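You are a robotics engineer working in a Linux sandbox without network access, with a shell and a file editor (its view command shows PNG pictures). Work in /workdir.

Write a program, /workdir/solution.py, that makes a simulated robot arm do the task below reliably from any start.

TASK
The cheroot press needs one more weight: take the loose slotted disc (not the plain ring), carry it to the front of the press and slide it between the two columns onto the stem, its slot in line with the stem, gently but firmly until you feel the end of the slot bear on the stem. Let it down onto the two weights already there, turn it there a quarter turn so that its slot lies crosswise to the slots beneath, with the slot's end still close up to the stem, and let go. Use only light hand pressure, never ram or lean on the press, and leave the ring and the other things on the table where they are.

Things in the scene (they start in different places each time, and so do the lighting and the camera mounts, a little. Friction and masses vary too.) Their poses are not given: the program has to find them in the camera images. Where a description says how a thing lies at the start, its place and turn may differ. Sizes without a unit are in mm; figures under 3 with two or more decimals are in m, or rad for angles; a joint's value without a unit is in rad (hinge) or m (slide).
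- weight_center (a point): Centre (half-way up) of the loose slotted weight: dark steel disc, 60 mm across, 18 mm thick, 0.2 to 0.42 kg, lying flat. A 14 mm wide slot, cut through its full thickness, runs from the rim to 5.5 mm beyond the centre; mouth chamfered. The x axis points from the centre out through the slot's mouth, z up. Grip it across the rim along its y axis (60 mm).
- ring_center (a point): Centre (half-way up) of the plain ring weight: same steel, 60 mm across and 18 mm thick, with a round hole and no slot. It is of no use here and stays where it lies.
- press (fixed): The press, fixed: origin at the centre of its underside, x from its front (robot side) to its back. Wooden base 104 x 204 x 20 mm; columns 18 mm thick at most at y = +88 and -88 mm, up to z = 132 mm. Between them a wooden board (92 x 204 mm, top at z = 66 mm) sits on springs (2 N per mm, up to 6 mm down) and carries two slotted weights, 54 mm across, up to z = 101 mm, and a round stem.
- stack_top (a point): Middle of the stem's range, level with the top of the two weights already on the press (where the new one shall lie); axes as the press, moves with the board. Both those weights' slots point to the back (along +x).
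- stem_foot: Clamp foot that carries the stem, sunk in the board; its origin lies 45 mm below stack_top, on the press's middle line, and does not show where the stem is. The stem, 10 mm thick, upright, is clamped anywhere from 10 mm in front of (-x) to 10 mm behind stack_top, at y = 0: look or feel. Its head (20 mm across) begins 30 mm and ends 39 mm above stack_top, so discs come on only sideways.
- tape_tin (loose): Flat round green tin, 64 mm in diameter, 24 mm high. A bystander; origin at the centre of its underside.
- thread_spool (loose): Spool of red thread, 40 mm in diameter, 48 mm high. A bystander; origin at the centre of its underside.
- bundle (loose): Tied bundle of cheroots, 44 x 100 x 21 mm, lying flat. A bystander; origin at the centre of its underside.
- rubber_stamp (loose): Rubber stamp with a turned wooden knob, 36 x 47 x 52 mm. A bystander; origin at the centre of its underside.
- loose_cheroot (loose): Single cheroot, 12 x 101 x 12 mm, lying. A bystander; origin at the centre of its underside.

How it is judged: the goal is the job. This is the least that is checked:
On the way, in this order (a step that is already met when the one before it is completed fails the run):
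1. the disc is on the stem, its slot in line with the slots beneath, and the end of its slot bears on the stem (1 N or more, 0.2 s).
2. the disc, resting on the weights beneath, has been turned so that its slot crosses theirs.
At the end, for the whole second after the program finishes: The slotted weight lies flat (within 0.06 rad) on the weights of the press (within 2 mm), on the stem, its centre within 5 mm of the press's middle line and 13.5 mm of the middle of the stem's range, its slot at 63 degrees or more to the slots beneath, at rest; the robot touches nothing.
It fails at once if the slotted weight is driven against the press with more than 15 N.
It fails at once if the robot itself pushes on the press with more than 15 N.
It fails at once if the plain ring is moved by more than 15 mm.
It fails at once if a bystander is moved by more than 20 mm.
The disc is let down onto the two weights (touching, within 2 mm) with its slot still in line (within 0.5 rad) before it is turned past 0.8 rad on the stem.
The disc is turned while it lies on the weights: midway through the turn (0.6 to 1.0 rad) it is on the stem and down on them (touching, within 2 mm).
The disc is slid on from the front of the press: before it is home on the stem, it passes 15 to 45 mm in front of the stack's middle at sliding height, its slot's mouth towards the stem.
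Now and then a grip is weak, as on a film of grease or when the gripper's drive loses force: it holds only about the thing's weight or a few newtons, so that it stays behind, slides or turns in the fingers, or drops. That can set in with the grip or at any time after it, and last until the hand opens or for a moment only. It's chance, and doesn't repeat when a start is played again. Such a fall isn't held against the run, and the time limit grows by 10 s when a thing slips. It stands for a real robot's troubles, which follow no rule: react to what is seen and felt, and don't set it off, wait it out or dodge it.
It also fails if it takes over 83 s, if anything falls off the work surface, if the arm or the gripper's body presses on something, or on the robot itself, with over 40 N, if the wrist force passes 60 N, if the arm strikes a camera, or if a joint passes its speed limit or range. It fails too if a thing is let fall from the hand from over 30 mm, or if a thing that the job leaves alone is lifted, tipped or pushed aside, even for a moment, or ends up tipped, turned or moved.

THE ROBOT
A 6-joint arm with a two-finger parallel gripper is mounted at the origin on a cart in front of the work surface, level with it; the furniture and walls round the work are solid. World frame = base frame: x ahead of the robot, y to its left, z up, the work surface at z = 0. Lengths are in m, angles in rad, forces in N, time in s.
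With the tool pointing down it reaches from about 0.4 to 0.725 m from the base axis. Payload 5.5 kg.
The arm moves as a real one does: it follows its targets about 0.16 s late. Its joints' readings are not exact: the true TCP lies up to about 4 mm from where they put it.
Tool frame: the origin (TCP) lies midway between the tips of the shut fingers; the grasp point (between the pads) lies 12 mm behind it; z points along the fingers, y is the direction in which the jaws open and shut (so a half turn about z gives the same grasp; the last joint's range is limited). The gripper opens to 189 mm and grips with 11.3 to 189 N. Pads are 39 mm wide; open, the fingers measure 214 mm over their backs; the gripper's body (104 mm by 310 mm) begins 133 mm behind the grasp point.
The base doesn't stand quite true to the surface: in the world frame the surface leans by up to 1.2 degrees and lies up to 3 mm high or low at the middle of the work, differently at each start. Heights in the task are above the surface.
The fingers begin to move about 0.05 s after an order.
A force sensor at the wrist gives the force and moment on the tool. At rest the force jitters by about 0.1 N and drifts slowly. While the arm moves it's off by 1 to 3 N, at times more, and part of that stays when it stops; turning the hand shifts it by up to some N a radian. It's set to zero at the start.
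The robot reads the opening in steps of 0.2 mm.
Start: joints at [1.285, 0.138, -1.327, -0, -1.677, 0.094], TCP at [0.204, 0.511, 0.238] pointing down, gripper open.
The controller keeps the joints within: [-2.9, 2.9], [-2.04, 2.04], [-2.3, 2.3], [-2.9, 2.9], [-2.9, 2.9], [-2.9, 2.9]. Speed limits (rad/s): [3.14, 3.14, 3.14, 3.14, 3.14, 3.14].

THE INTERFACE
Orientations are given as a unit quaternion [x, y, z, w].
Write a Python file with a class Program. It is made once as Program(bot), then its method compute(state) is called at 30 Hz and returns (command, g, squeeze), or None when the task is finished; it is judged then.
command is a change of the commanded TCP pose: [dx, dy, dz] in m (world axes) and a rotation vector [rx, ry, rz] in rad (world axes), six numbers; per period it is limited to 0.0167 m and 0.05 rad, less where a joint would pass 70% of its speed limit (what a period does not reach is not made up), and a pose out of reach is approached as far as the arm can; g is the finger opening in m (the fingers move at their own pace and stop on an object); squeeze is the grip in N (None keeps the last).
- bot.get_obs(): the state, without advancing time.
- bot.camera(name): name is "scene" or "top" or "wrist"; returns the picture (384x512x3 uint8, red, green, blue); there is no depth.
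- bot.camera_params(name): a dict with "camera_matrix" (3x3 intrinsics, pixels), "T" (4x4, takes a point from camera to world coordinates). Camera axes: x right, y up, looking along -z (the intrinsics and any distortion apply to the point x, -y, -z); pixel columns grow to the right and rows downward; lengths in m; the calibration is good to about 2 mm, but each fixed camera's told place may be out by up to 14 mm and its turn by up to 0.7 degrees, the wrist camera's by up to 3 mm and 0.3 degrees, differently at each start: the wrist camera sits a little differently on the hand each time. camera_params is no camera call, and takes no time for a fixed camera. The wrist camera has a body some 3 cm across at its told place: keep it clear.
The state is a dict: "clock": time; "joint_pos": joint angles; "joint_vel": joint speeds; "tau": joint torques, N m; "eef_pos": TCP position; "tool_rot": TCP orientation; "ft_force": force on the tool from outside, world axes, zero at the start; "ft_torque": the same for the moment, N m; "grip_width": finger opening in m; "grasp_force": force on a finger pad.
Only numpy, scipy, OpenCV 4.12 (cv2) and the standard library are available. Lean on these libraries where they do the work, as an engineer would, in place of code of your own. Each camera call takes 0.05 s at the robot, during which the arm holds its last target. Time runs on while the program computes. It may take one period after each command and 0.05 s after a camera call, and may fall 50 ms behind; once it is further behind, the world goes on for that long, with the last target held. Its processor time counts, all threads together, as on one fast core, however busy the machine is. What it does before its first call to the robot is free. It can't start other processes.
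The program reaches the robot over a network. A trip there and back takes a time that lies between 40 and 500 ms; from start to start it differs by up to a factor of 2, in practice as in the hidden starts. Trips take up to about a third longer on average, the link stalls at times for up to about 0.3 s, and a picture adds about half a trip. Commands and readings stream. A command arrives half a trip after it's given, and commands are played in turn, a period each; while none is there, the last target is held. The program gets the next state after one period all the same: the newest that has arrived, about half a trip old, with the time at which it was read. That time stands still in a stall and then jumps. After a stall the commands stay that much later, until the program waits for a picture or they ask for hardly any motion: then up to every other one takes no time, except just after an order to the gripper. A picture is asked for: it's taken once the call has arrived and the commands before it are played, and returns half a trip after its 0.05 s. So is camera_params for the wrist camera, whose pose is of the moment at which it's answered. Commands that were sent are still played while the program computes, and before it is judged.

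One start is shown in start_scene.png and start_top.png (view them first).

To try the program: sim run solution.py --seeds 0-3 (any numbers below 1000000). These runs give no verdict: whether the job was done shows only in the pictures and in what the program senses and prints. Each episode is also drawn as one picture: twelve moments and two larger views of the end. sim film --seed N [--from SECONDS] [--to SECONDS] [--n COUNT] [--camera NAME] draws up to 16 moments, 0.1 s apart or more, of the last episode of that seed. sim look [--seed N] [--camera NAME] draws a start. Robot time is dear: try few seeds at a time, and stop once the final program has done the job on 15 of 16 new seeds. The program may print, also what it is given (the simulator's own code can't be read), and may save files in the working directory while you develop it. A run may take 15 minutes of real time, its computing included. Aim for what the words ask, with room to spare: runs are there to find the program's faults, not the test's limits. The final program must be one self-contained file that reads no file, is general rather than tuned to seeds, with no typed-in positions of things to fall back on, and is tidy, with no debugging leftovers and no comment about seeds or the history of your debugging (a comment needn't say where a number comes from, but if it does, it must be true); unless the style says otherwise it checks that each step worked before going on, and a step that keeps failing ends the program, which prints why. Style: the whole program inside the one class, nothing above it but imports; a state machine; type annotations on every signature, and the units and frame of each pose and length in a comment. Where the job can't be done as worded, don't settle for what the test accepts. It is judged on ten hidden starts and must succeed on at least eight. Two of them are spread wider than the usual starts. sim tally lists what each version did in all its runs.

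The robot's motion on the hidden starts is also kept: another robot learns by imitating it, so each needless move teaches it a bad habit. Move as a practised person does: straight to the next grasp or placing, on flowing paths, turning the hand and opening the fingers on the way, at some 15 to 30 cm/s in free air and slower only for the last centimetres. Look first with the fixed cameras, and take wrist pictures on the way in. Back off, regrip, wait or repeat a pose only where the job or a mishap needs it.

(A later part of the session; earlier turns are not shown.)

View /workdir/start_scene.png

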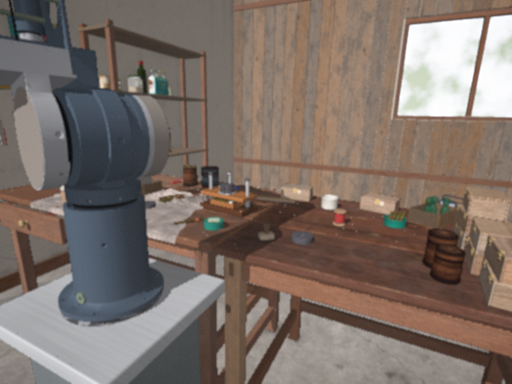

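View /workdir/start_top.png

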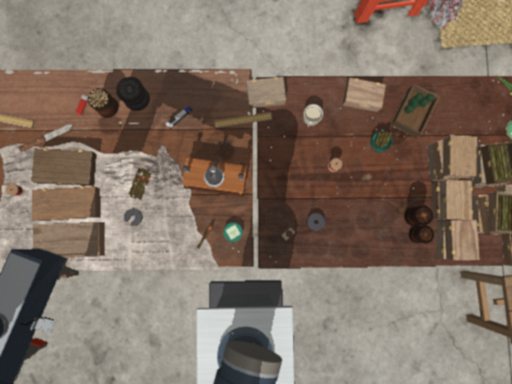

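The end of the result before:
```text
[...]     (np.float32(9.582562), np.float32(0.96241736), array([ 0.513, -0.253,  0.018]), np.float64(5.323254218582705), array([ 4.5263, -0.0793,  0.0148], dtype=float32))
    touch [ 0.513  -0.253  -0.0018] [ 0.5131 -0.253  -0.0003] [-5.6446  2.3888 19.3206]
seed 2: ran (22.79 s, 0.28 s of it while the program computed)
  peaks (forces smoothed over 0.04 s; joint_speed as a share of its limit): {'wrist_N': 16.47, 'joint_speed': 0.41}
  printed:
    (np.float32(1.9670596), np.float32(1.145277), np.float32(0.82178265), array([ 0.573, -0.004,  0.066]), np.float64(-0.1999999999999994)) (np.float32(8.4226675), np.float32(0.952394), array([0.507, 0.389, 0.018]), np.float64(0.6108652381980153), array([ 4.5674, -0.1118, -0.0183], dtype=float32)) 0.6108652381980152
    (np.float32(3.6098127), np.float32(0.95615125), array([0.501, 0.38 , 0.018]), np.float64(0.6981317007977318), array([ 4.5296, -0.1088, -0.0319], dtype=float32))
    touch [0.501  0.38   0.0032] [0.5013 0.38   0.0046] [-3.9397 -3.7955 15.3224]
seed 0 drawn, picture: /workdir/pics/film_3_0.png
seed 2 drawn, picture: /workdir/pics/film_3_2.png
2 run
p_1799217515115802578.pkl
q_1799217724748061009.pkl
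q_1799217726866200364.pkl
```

```bash
cd /workdir; cat > v.py <<'E'
import cv2,numpy as np,pickle,glob
import sys
from scipy.spatial.transform import Rotation as Rot
np.set_printoptions(precision=4,suppress=True,linewidth=150)
for n,f in enumerate(sorted(glob.glob('d/q_*'))):
    D=pickle.load(open(f,'rb'));ims=[]
    for p in D['pics'][1:]:
        o=p['o2'];H=np.eye(4);H[:3,:3]=Rot.from_quat(o['tool_rot']).as_matrix();H[:3,3]=o['eef_pos'];X=np.linalg.inv(H)@p['P']['T']
        print(p['tag'],o['clock'],o['eef_pos']-p['cmd'][0],X[:3,3],Rot.from_matrix(X[:3,:3]).as_rotvec(),o['ft_force'],o['ft_torque'],o['grip_width'],o['grasp_force'])
        ims.append(p['im'][...,::-1])
    print(p['P']['camera_matrix'])
    cv2.imwrite(f'm{n}.png',np.vstack([np.hstack(ims[i*4:i*4+4]) for i in range(3)]))
    L=[l for l in D['log'] if l[3]=='touch']
    for l in L[-40::2]: print(l[0]['clock'],l[1][2].round(5),l[0]['eef_pos'],l[0]['ft_force'])
E
python3 v.py
```

View /workdir/m0.png

View /workdir/m1.png

```text
start 0.6167 [ 0. -0. -0.] [ 0.096   0.0016 -0.2436] [2.0771 2.0785 0.2793] [-0.1228  0.0058  0.0264] [ 0.0017 -0.0015 -0.0005] 0.18853 0.0
hover13 3.3667 [-0.0001  0.0003  0.0005] [ 0.096   0.0016 -0.2436] [2.0771 2.0785 0.2793] [-0.1903 -0.2336  0.0223] [ 0.0021  0.0073 -0.0091] 0.09996000000000001 0.0
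hover7 4.4833 [0.0002 0.0004 0.0007] [ 0.096   0.0016 -0.2437] [2.0771 2.0785 0.2793] [-0.211  -0.3064  0.419 ] [ 0.0005  0.0151 -0.002 ] 0.09996000000000001 0.0
low 5.8 [0.0001 0.0003 0.0005] [ 0.096   0.0016 -0.2436] [2.0771 2.0785 0.2793] [-0.3091 -0.466   0.3127] [-0.0037  0.007  -0.0055] 0.09996000000000001 0.0
touch 9.6083 [ 0.0003 -0.      0.0014] [ 0.096   0.0016 -0.2436] [2.0771 2.0785 0.2793] [-4.1191 -3.5871 15.7326] [-0.1844  1.5879  0.2897] 0.09996000000000001 7.791307317093015
grip 11.325 [0.     0.0001 0.0003] [ 0.096   0.0016 -0.2436] [2.0771 2.0785 0.2793] [-0.3143 -0.5173 -2.9804] [ 0.027  -0.0047 -0.0052] 0.059160000000000004 39.98613904843296
lift 12.6667 [0.     0.0001 0.0002] [ 0.096   0.0016 -0.2436] [2.0771 2.0785 0.2793] [-0.4043 -0.4964 -3.229 ] [ 0.0241 -0.0063 -0.0057] 0.059160000000000004 39.98699850621961
stage0.11 15.6083 [0.0001 0.0004 0.0004] [ 0.096   0.0016 -0.2436] [2.0771 2.0785 0.2793] [-0.8892 -0.1246 -2.723 ] [ 0.0196 -0.0077 -0.013 ] 0.059160000000000004 39.98572306002188
stage0.08 16.7167 [0.0001 0.0003 0.0004] [ 0.096   0.0016 -0.2436] [2.0771 2.0785 0.2793] [-0.6098 -0.3009 -3.0003] [ 0.0255 -0.0123 -0.0106] 0.059160000000000004 39.988631094636276
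stage0.06 17.825 [0.0003 0.0003 0.0004] [ 0.096   0.0016 -0.2436] [2.0771 2.0785 0.2793] [-0.7826 -0.1172 -3.2766] [ 0.0247 -0.0009 -0.0106] 0.059160000000000004 39.986638787793254
up 18.9333 [ 0.0001 -0.0001  0.0003] [ 0.096   0.0016 -0.2436] [2.0771 2.0785 0.2793] [-0.7044 -0.4717 -2.9047] [ 0.034  -0.0038 -0.0091] 0.059160000000000004 39.985426892799296
turn 21.4417 [ 0.0004 -0.0007  0.001 ] [ 0.096   0.0016 -0.2436] [2.0771 2.0785 0.2793] [ 0.0237  0.051  -3.322 ] [0.0432 0.0101 0.0044] 0.059160000000000004 39.98561119005899
[[283.2208   0.     249.0863]
 [  0.     283.2208 190.0996]
 [  0.       0.       1.    ]]
8.0 0.00608 [0.5013 0.3799 0.0075] [-0.1095 -0.4987  0.1534]
8.0667 0.00584 [0.5013 0.3799 0.0072] [-0.3716 -0.094   0.2543]
8.1333 0.0056 [0.5013 0.3799 0.007 ] [-0.3642 -0.3392  0.2272]
8.2 0.00536 [0.5013 0.3799 0.0067] [-0.1494 -0.3046  0.3552]
8.2667 0.00512 [0.5013 0.3799 0.0065] [-0.4514 -0.0765  0.2025]
8.3333 0.00488 [0.5013 0.3799 0.0063] [-0.4759 -0.4589 -0.0181]
8.4 0.00464 [0.5013 0.3799 0.006 ] [-0.1814 -0.2812  0.1505]
8.4667 0.0044 [0.5013 0.3799 0.0058] [-0.0109 -0.3481  0.271 ]
8.5333 0.00416 [0.5013 0.3799 0.0055] [-0.4105 -0.1819  0.3147]
8.6 0.00392 [0.5013 0.3799 0.0053] [-0.185  -0.5326  0.0918]
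8.6667 0.00368 [0.5013 0.3799 0.0051] [-0.1847 -0.5197  0.1535]
8.7333 0.00344 [0.5013 0.3799 0.0048] [-0.1161 -0.4638 -0.2137]
8.8 0.0032 [0.5013 0.3799 0.0047] [-1.2853 -1.2569  4.4875]
8.8667 0.0032 [0.5013 0.3799 0.0047] [-1.9886 -1.9907  8.5005]
8.9333 0.0032 [0.5013 0.38   0.0046] [-2.6689 -2.7527 11.5307]
9.0 0.0032 [0.5013 0.38   0.0046] [-3.4613 -3.3541 13.7131]
9.0667 0.0032 [0.5013 0.38   0.0046] [-3.8789 -3.9078 14.8889]
9.1333 0.0032 [0.5013 0.38   0.0046] [-4.0755 -3.7641 15.1583]
9.2 0.0032 [0.5013 0.38   0.0046] [-4.2246 -3.7114 15.5369]
9.2667 0.0032 [0.5013 0.38   0.0046] [-4.152  -3.8319 15.7984]
start 0.6167 [ 0. -0. -0.] [ 0.096   0.0016 -0.2436] [2.0771 2.0785 0.2793] [ 0.1395 -0.1231  0.1749] [-0.0014 -0.0029  0.0056] 0.18853 0.0
hover13 6.3083 [ 0.0004 -0.0001  0.0005] [ 0.096   0.0016 -0.2436] [2.0771 2.0785 0.2793] [ 1.269  -4.2354 -0.2083] [-0.1195 -0.0497 -0.0405] 0.09996000000000001 0.0
hover7 7.4083 [ 0.0003 -0.0001  0.0008] [ 0.096   0.0016 -0.2437] [2.0771 2.0785 0.2793] [ 1.2266 -4.4823  0.0996] [-0.1287 -0.0438 -0.0479] 0.09996000000000001 0.0
low 8.7167 [ 0.0001 -0.      0.0005] [ 0.096   0.0016 -0.2436] [2.0771 2.0785 0.2793] [ 1.356  -4.5609  0.2539] [-0.1285 -0.0436 -0.0486] 0.09996000000000001 0.0
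touch 13.9167 [ 0.0001 -0.      0.0015] [ 0.096   0.0016 -0.2436] [2.0771 2.0785 0.2793] [-4.5238 -2.2167 19.1963] [1.3848 0.9677 0.2842] 0.09996000000000001 9.570926052401774
grip 15.6083 [-0.0011  0.0015 -0.005 ] [ 0.096   0.0016 -0.2436] [2.0771 2.0785 0.2793] [ 6.5999 -4.5105  5.5793] [ 0.0755 -1.8679 -0.2427] 0.059160000000000004 40.94477763976556
lift 16.9667 [ 0.0002  0.001  -0.0001] [ 0.096   0.0016 -0.2436] [2.0771 2.0785 0.2793] [ 1.2507 -4.5541 -4.4088] [-0.1332 -0.0386 -0.0438] 0.059160000000000004 39.99311863519324
stage0.11 19.0 [ 0.0002 -0.0001  0.0008] [ 0.096   0.0016 -0.2436] [2.0771 2.0785 0.2793] [ 1.9585 -3.083  -4.0889] [-0.0628 -0.0503 -0.0262] 0.059160000000000004 39.993542458159936
stage0.08 20.0917 [0.0001 0.     0.0004] [ 0.096   0.0016 -0.2436] [2.0771 2.0785 0.2793] [ 2.07   -2.5831 -4.1173] [-0.0648 -0.0481 -0.0298] 0.059160000000000004 39.99305937879399
stage0.06 21.1833 [0.0001 0.     0.0005] [ 0.096   0.0016 -0.2436] [2.0771 2.0785 0.2793] [ 1.9195 -2.2919 -4.0767] [-0.0638 -0.0531 -0.0243] 0.059160000000000004 39.992748061267775
up 22.2833 [0.     0.     0.0003] [ 0.096   0.0016 -0.2436] [2.0771 2.0785 0.2793] [ 2.2413 -2.6877 -4.2405] [-0.0567 -0.0544 -0.0299] 0.059160000000000004 39.992985529097496
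turn 24.7833 [ 0.0002 -0.0004  0.0009] [ 0.096   0.0016 -0.2436] [2.077  2.0784 0.2794] [-0.69   -0.4158 -3.9731] [-0.0605  0.0207 -0.0031] 0.059160000000000004 39.993390812069265
[[283.2208   0.     249.0863]
 [  0.     283.2208 190.0996]
 [  0.       0.       1.    ]]
12.3083 0.00104 [ 0.513  -0.253   0.0026] [ 1.2754 -4.3628  0.1571]
12.3833 0.0008 [ 0.513  -0.253   0.0023] [ 1.3433 -4.0176  0.0799]
12.4417 0.00056 [ 0.5131 -0.253   0.0021] [ 1.193  -4.0184  0.1194]
12.5167 0.00032 [ 0.5131 -0.253   0.0019] [ 1.5962 -4.2876 -0.2734]
12.5833 8e-05 [ 0.5131 -0.253   0.0016] [ 1.5601 -4.2845 -0.049 ]
12.65 -0.00016 [ 0.5131 -0.253   0.0014] [ 1.5749 -4.2832  0.1983]
12.7167 -0.0004 [ 0.5131 -0.253   0.0011] [ 1.352  -4.2233 -0.2453]
12.7833 -0.00064 [ 0.5131 -0.253   0.0009] [ 1.3589 -4.2949  0.1564]
12.85 -0.00088 [ 0.5131 -0.253   0.0007] [ 1.3444 -4.348   0.0934]
12.9167 -0.00112 [ 0.513  -0.253   0.0004] [ 1.4157 -4.4399 -0.0226]
12.9833 -0.00136 [ 0.5131 -0.253   0.0002] [ 1.417  -4.3682  0.2729]
13.05 -0.0016 [ 0.513  -0.253  -0.0001] [ 1.5134 -4.4805  0.0867]
13.1083 -0.00184 [ 0.5131 -0.253  -0.0002] [ 0.5289 -3.8319  4.5003]
13.175 -0.00184 [ 0.5131 -0.253  -0.0002] [-0.6571 -3.4038  8.2176]
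13.25 -0.00184 [ 0.5131 -0.253  -0.0003] [-1.8095 -3.1535 12.3293]
13.3167 -0.00184 [ 0.5131 -0.253  -0.0003] [-2.7906 -3.0078 15.8803]
13.3833 -0.00184 [ 0.5131 -0.253  -0.0003] [-3.6174 -2.4355 17.64  ]
13.45 -0.00184 [ 0.5131 -0.253  -0.0003] [-4.2289 -2.3245 18.7341]
13.5083 -0.00184 [ 0.5131 -0.253  -0.0003] [-4.1677 -2.3049 19.0401]
13.575 -0.00184 [ 0.5131 -0.253  -0.0003] [-4.195  -2.4411 18.9978]
```

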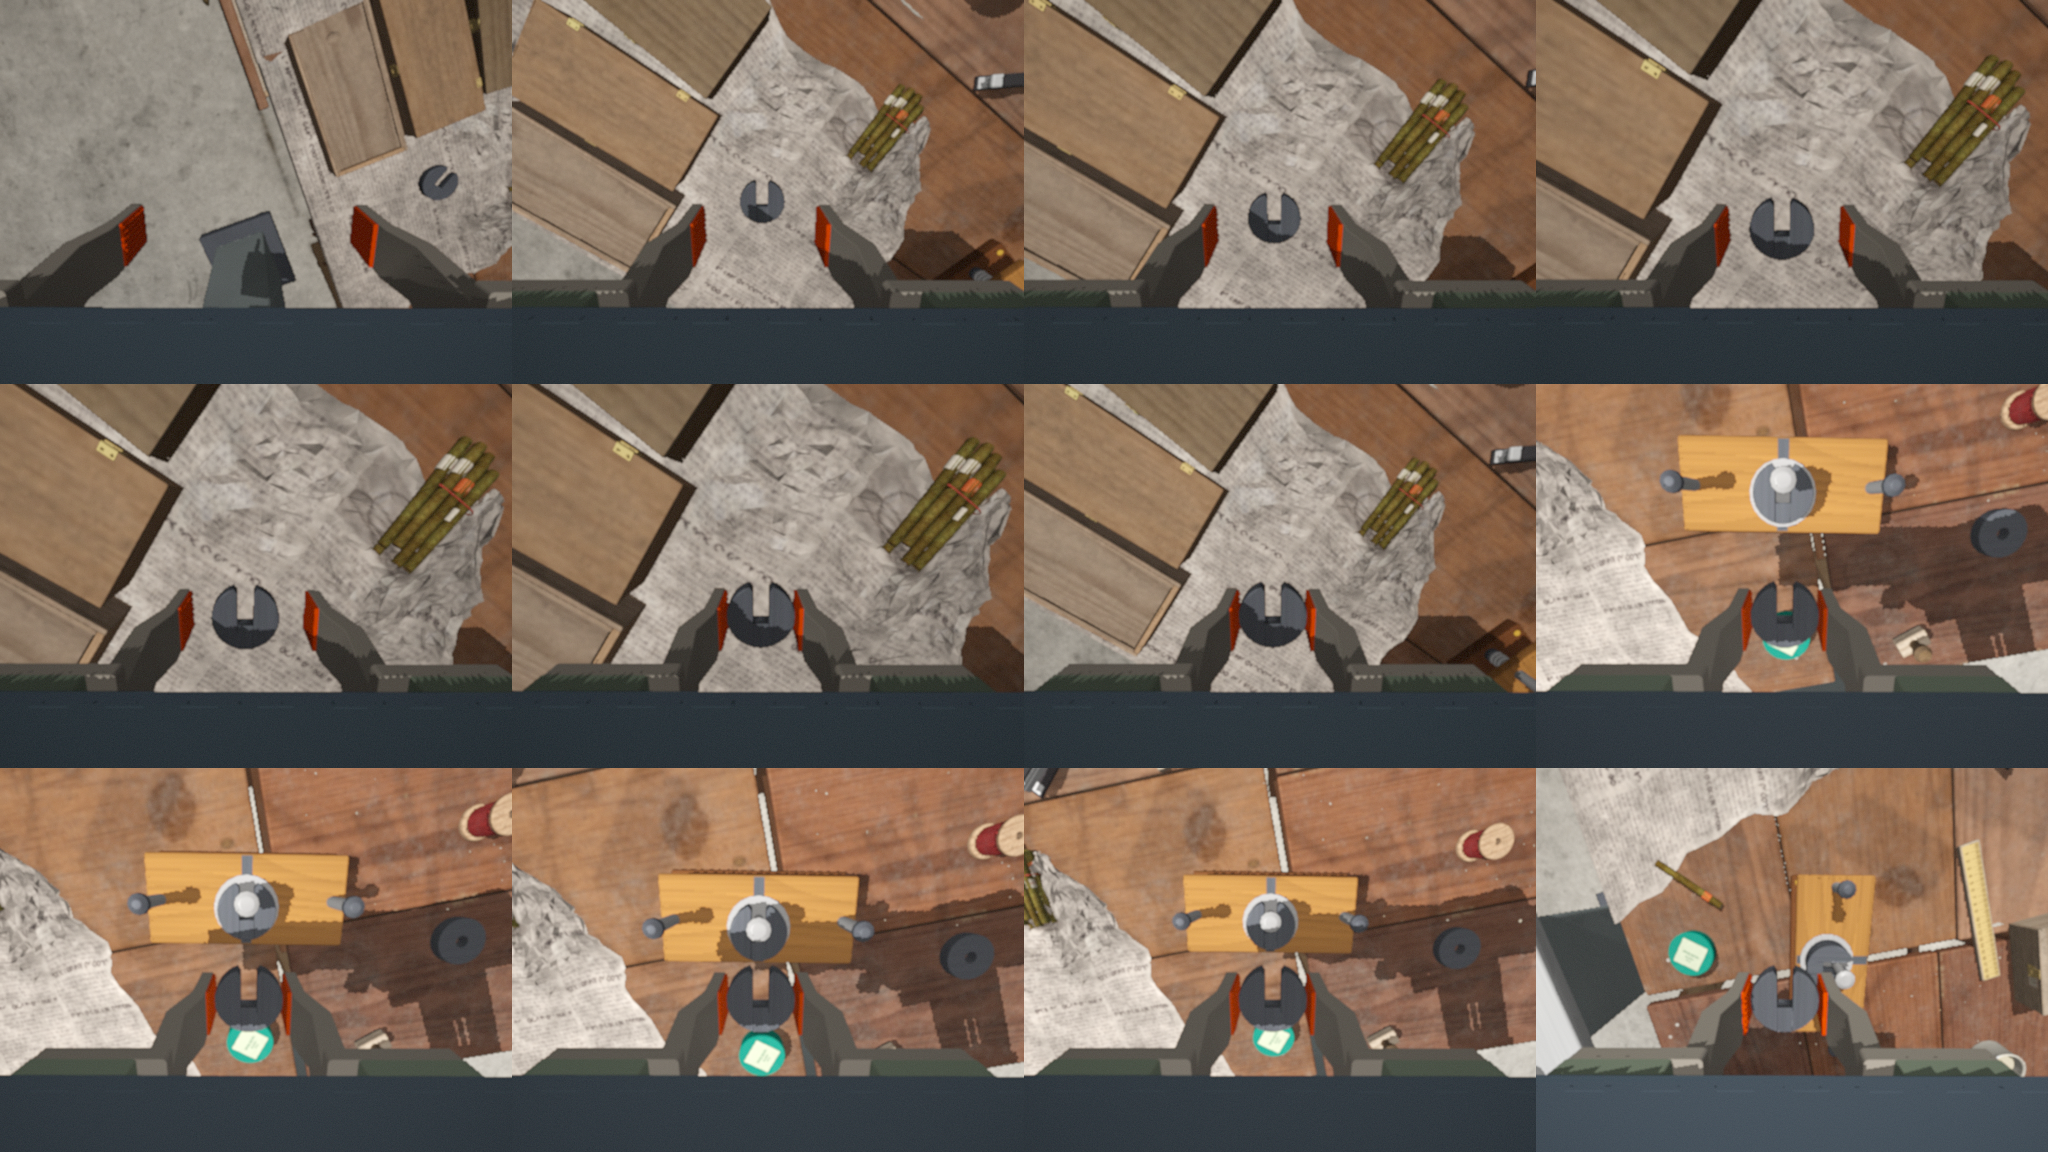

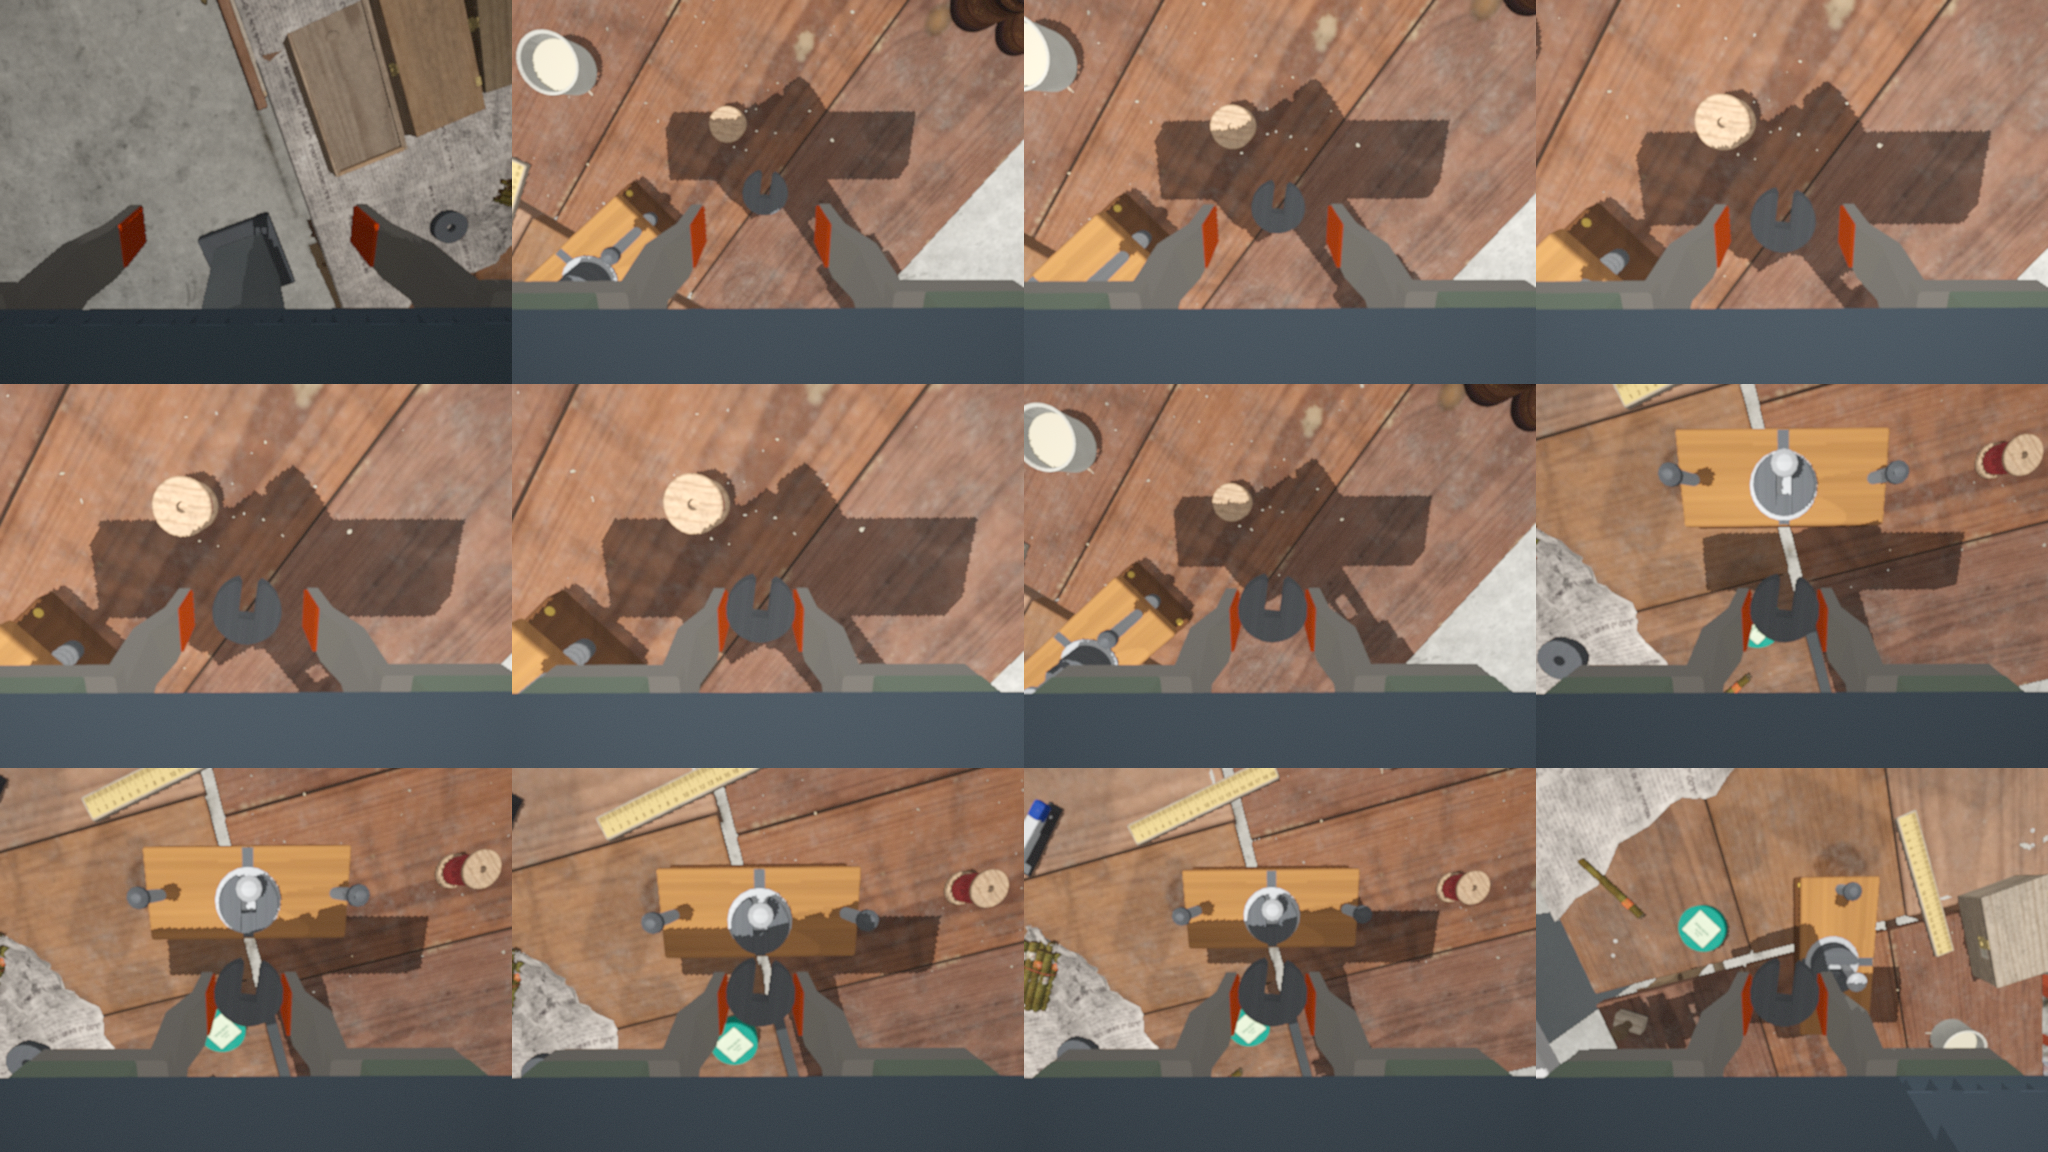

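```bash
cd /workdir; cat > v2.py <<'E'
import cv2,numpy as np,pickle,glob
np.set_printoptions(precision=4,suppress=True,linewidth=170)
Ds=[pickle.load(open(f,'rb')) for f in sorted(glob.glob('d/q_*'))]
for l in Ds[1]['log']:
    if 13.5<l[0]['clock']<16.4: print(round(l[0]['clock'],2),l[1],l[0]['eef_pos'],l[0]['ft_force'].round(1),l[0]['grip_width'],round(l[0]['grasp_force'],1))
rows=[]
for D in Ds:
    P={p['tag']:p['im'][...,::-1] for p in D['pics']}
    rows.append(np.hstack([cv2.resize(P[t][y:y+h,x:x+w],None,fx=s,fy=s,interpolation=cv2.INTER_CUBIC) for t,y,h,x,w,s in[('hover7',165,105,195,110,7),('stage0.08',70,210,130,240,3.5),('stage0.11',185,105,205,90,7)]]))
cv2.imwrite('m.png',np.vstack(rows))
E
python3 v2.py
```

View /workdir/m.png

```text
13.51 [ 0.513  -0.253  -0.0018] [ 0.5131 -0.253  -0.0003] [-4.2 -2.3 19. ] 0.09996000000000001 9.4
13.55 [ 0.513  -0.253  -0.0018] [ 0.5131 -0.253  -0.0003] [-4.3 -2.3 19.1] 0.09996000000000001 9.5
13.57 [ 0.513  -0.253  -0.0018] [ 0.5131 -0.253  -0.0003] [-4.2 -2.4 19. ] 0.09996000000000001 9.5
13.62 [ 0.513  -0.253  -0.0018] [ 0.5131 -0.253  -0.0003] [-4.2 -2.2 19.4] 0.09996000000000001 9.5
13.95 [ 0.513  -0.253  -0.0017] [ 0.5131 -0.253  -0.0003] [-4.5 -2.1 19.3] 0.09996000000000001 9.6
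13.98 [ 0.513  -0.253  -0.0014] [ 0.5131 -0.253  -0.0003] [-4.3 -2.3 19.4] 0.09996000000000001 9.6
14.01 [ 0.513  -0.253  -0.0008] [ 0.5131 -0.253  -0.0003] [-4.5 -2.2 19.3] 0.09996000000000001 9.6
14.04 [ 0.513  -0.253  -0.0001] [ 0.5131 -0.253  -0.0003] [-4.4 -2.1 19.3] 0.09996000000000001 9.6
14.08 [ 0.513  -0.253   0.0006] [ 0.5131 -0.253  -0.0003] [-4.4 -2.3 19.4] 0.09996000000000001 9.6
14.12 [ 0.513  -0.253   0.0014] [ 0.5131 -0.253  -0.0003] [-4.2 -2.6 19.4] 0.09996000000000001 9.6
14.15 [ 0.513  -0.253   0.0022] [ 0.5131 -0.253  -0.0003] [-4.5 -2.1 19.4] 0.09996000000000001 9.6
14.18 [ 0.513 -0.253  0.003] [ 0.5131 -0.253  -0.0003] [-4.5 -2.1 19.2] 0.09996000000000001 9.6
14.21 [ 0.513  -0.253   0.0037] [ 0.5131 -0.253  -0.0003] [-4.4 -2.3 19.5] 0.09996000000000001 9.6
14.24 [ 0.513  -0.253   0.0042] [ 0.5131 -0.253  -0.0003] [-4.2 -2.2 19.4] 0.09996000000000001 9.6
14.28 [ 0.513  -0.253   0.0046] [ 0.5131 -0.253  -0.0003] [-4.5 -2.2 19.2] 0.09996000000000001 9.6
14.31 [ 0.513  -0.253   0.0047] [ 0.5131 -0.253  -0.0003] [-4.3 -2.3 19.3] 0.09996000000000001 9.6
14.34 [ 0.513  -0.253   0.0047] [ 0.5131 -0.253  -0.0003] [-1.1 -3.7 17.6] 0.09996000000000001 8.7
14.38 [ 0.513  -0.253   0.0047] [ 0.5131 -0.253  -0.0003] [ 2.  -5.  16.7] 0.09996000000000001 8.2
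14.42 [ 0.513  -0.253   0.0047] [ 0.513  -0.253  -0.0003] [ 5.4 -6.3 15.4] 0.09996000000000001 7.6
14.45 [ 0.513  -0.253   0.0047] [ 0.513  -0.253  -0.0003] [ 7.2 -7.8 14.5] 0.09996000000000001 7.2
14.48 [ 0.513  -0.253   0.0047] [ 0.5131 -0.2528 -0.0003] [12.5 -3.  11.3] 0.09894 5.5
14.52 [ 0.513  -0.253   0.0047] [ 0.513  -0.2522 -0.0003] [ 9.3 -0.6  9.3] 0.0935 4.5
14.55 [ 0.513  -0.253   0.0047] [ 0.5127 -0.2518 -0.0003] [ 8.5 -0.3  8.8] 0.08585000000000001 4.4
14.57 [ 0.513  -0.253   0.0047] [ 0.5125 -0.2517 -0.0003] [ 8.2 -0.2  8.4] 0.07939 4.1
14.61 [ 0.513  -0.253   0.0047] [ 0.5122 -0.2516 -0.0003] [ 7.4 -0.7  7.5] 0.07004 3.7
14.64 [ 0.513  -0.253   0.0047] [ 0.5122 -0.2515 -0.0003] [19.   6.   2.2] 0.06035 3.0
14.68 [ 0.513  -0.253   0.0047] [ 0.5119 -0.2515 -0.0004] [ 6.7 -4.4  5.8] 0.059160000000000004 41.0
14.71 [ 0.513  -0.253   0.0047] [ 0.5119 -0.2515 -0.0003] [ 6.9 -4.5  5.7] 0.059160000000000004 41.0
14.74 [ 0.513  -0.253   0.0047] [ 0.5119 -0.2515 -0.0004] [ 6.8 -4.5  5.4] 0.059160000000000004 41.0
14.78 [ 0.513  -0.253   0.0047] [ 0.5119 -0.2515 -0.0004] [ 7.  -4.5  5.5] 0.059160000000000004 41.0
14.81 [ 0.513  -0.253   0.0047] [ 0.5119 -0.2515 -0.0003] [ 7.1 -4.3  5.6] 0.059160000000000004 40.9
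14.84 [ 0.513  -0.253   0.0047] [ 0.5119 -0.2515 -0.0004] [ 6.8 -4.6  5.6] 0.059160000000000004 41.0
14.88 [ 0.513  -0.253   0.0047] [ 0.5119 -0.2515 -0.0004] [ 6.8 -4.4  5.6] 0.059160000000000004 41.0
14.92 [ 0.513  -0.253   0.0047] [ 0.5119 -0.2515 -0.0004] [ 7.  -4.5  5.6] 0.059160000000000004 41.0
14.94 [ 0.513  -0.253   0.0047] [ 0.5119 -0.2515 -0.0004] [ 6.7 -4.7  5.6] 0.059160000000000004 41.0
14.98 [ 0.513  -0.253   0.0047] [ 0.5119 -0.2515 -0.0004] [ 6.7 -4.4  5.6] 0.059160000000000004 41.0
15.02 [ 0.513  -0.253   0.0047] [ 0.5119 -0.2515 -0.0003] [ 6.6 -4.5  5.7] 0.059160000000000004 41.0
15.04 [ 0.513  -0.253   0.0047] [ 0.5119 -0.2515 -0.0004] [ 6.7 -4.4  5.5] 0.059160000000000004 40.9
15.07 [ 0.513  -0.253   0.0047] [ 0.5119 -0.2515 -0.0004] [ 6.9 -4.5  5.7] 0.059160000000000004 40.9
15.12 [ 0.513  -0.253   0.0047] [ 0.5119 -0.2515 -0.0003] [ 6.9 -4.5  5.5] 0.059160000000000004 40.9
15.14 [ 0.513  -0.253   0.0047] [ 0.5119 -0.2515 -0.0003] [ 6.8 -4.3  5.5] 0.059160000000000004 40.9
15.18 [ 0.513  -0.253   0.0047] [ 0.5119 -0.2515 -0.0004] [ 6.7 -4.3  5.6] 0.059160000000000004 40.9
15.21 [ 0.513  -0.253   0.0047] [ 0.5119 -0.2515 -0.0003] [ 6.8 -4.4  5.5] 0.059160000000000004 40.9
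15.24 [ 0.513  -0.253   0.0047] [ 0.5119 -0.2515 -0.0004] [ 7.1 -4.3  5.7] 0.059160000000000004 40.9
15.28 [ 0.513  -0.253   0.0047] [ 0.5119 -0.2515 -0.0003] [ 7.  -4.3  5.6] 0.059160000000000004 40.9
15.32 [ 0.513  -0.253   0.0047] [ 0.5119 -0.2515 -0.0004] [ 7.  -4.5  5.8] 0.059160000000000004 40.9
15.63 [ 0.513  -0.253   0.0055] [ 0.5119 -0.2515 -0.0003] [ 7.  -4.4  5.4] 0.059160000000000004 40.9
15.68 [ 0.513  -0.253   0.0079] [ 0.5119 -0.2515 -0.0004] [ 7.  -4.5  5.8] 0.059160000000000004 40.9
15.7 [ 0.513  -0.253   0.0117] [ 0.5119 -0.2515 -0.0004] [ 6.7 -4.4  5.8] 0.059160000000000004 40.9
15.73 [ 0.513  -0.253   0.0167] [ 0.5119 -0.2515 -0.0004] [ 6.8 -4.4  5.6] 0.059160000000000004 40.9
15.78 [ 0.513  -0.253   0.0227] [ 0.5119 -0.2515 -0.0004] [ 6.7 -4.4  5.4] 0.059160000000000004 40.9
15.81 [ 0.513  -0.253   0.0296] [ 0.5116 -0.2514 -0.0003] [ 4.7 -6.2 -3.4] 0.059160000000000004 40.3
15.83 [ 0.513  -0.253   0.0372] [ 0.5108 -0.2511 -0.0001] [ 3.2 -4.4 -6.1] 0.059160000000000004 40.0
15.88 [ 0.513  -0.253   0.0453] [ 0.5088 -0.2503  0.0011] [ 0.2 -3.4 -9.2] 0.059160000000000004 40.0
15.91 [ 0.513  -0.253   0.0537] [ 0.5078 -0.2499  0.0035] [-0.5 -3.1 -9.8] 0.059160000000000004 40.0
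15.93 [ 0.513  -0.253   0.0623] [ 0.5077 -0.2499  0.0065] [ 0.1 -3.6 -9. ] 0.059160000000000004 40.0
15.97 [ 0.513 -0.253  0.071] [ 0.5081 -0.2501  0.0116] [ 0.7 -3.6 -8.3] 0.059160000000000004 40.0
16.01 [ 0.513  -0.253   0.0794] [ 0.5091 -0.2504  0.0194] [ 1.3 -4.3 -5.1] 0.059160000000000004 40.0
16.03 [ 0.513  -0.253   0.0875] [ 0.5096 -0.2506  0.0246] [ 2.5 -4.9 -5.2] 0.059160000000000004 40.0
16.07 [ 0.513  -0.253   0.0951] [ 0.5102 -0.2509  0.0337] [ 2.2 -4.8 -5. ] 0.059160000000000004 40.0
16.11 [ 0.513 -0.253  0.102] [ 0.5105 -0.251   0.0413] [ 1.7 -4.6 -4.8] 0.059160000000000004 40.0
16.14 [ 0.513 -0.253  0.108] [ 0.5107 -0.251   0.0493] [ 2.  -4.3 -5. ] 0.059160000000000004 40.0
16.17 [ 0.513 -0.253  0.113] [ 0.5108 -0.2511  0.0553] [ 1.3 -4.8 -4.5] 0.059160000000000004 40.0
16.2 [ 0.513  -0.253   0.1168] [ 0.511  -0.2511  0.0635] [ 1.3 -4.9 -4.6] 0.059160000000000004 40.0
16.23 [ 0.513  -0.253   0.1192] [ 0.5111 -0.2512  0.0715] [ 1.5 -4.5 -4.1] 0.059160000000000004 40.0
16.27 [ 0.513 -0.253  0.12 ] [ 0.5113 -0.2513  0.0793] [ 1.8 -5.1 -3.1] 0.059160000000000004 40.0
16.31 [ 0.513 -0.253  0.12 ] [ 0.5114 -0.2513  0.0883] [ 1.4 -5.2 -2.1] 0.059160000000000004 40.0
16.34 [ 0.513 -0.253  0.12 ] [ 0.5115 -0.2513  0.0949] [ 1.9 -4.9 -1.9] 0.059160000000000004 40.0
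16.38 [ 0.513 -0.253  0.12 ] [ 0.5116 -0.2514  0.1006] [ 1.  -5.1 -1.4] 0.059160000000000004 40.0
```

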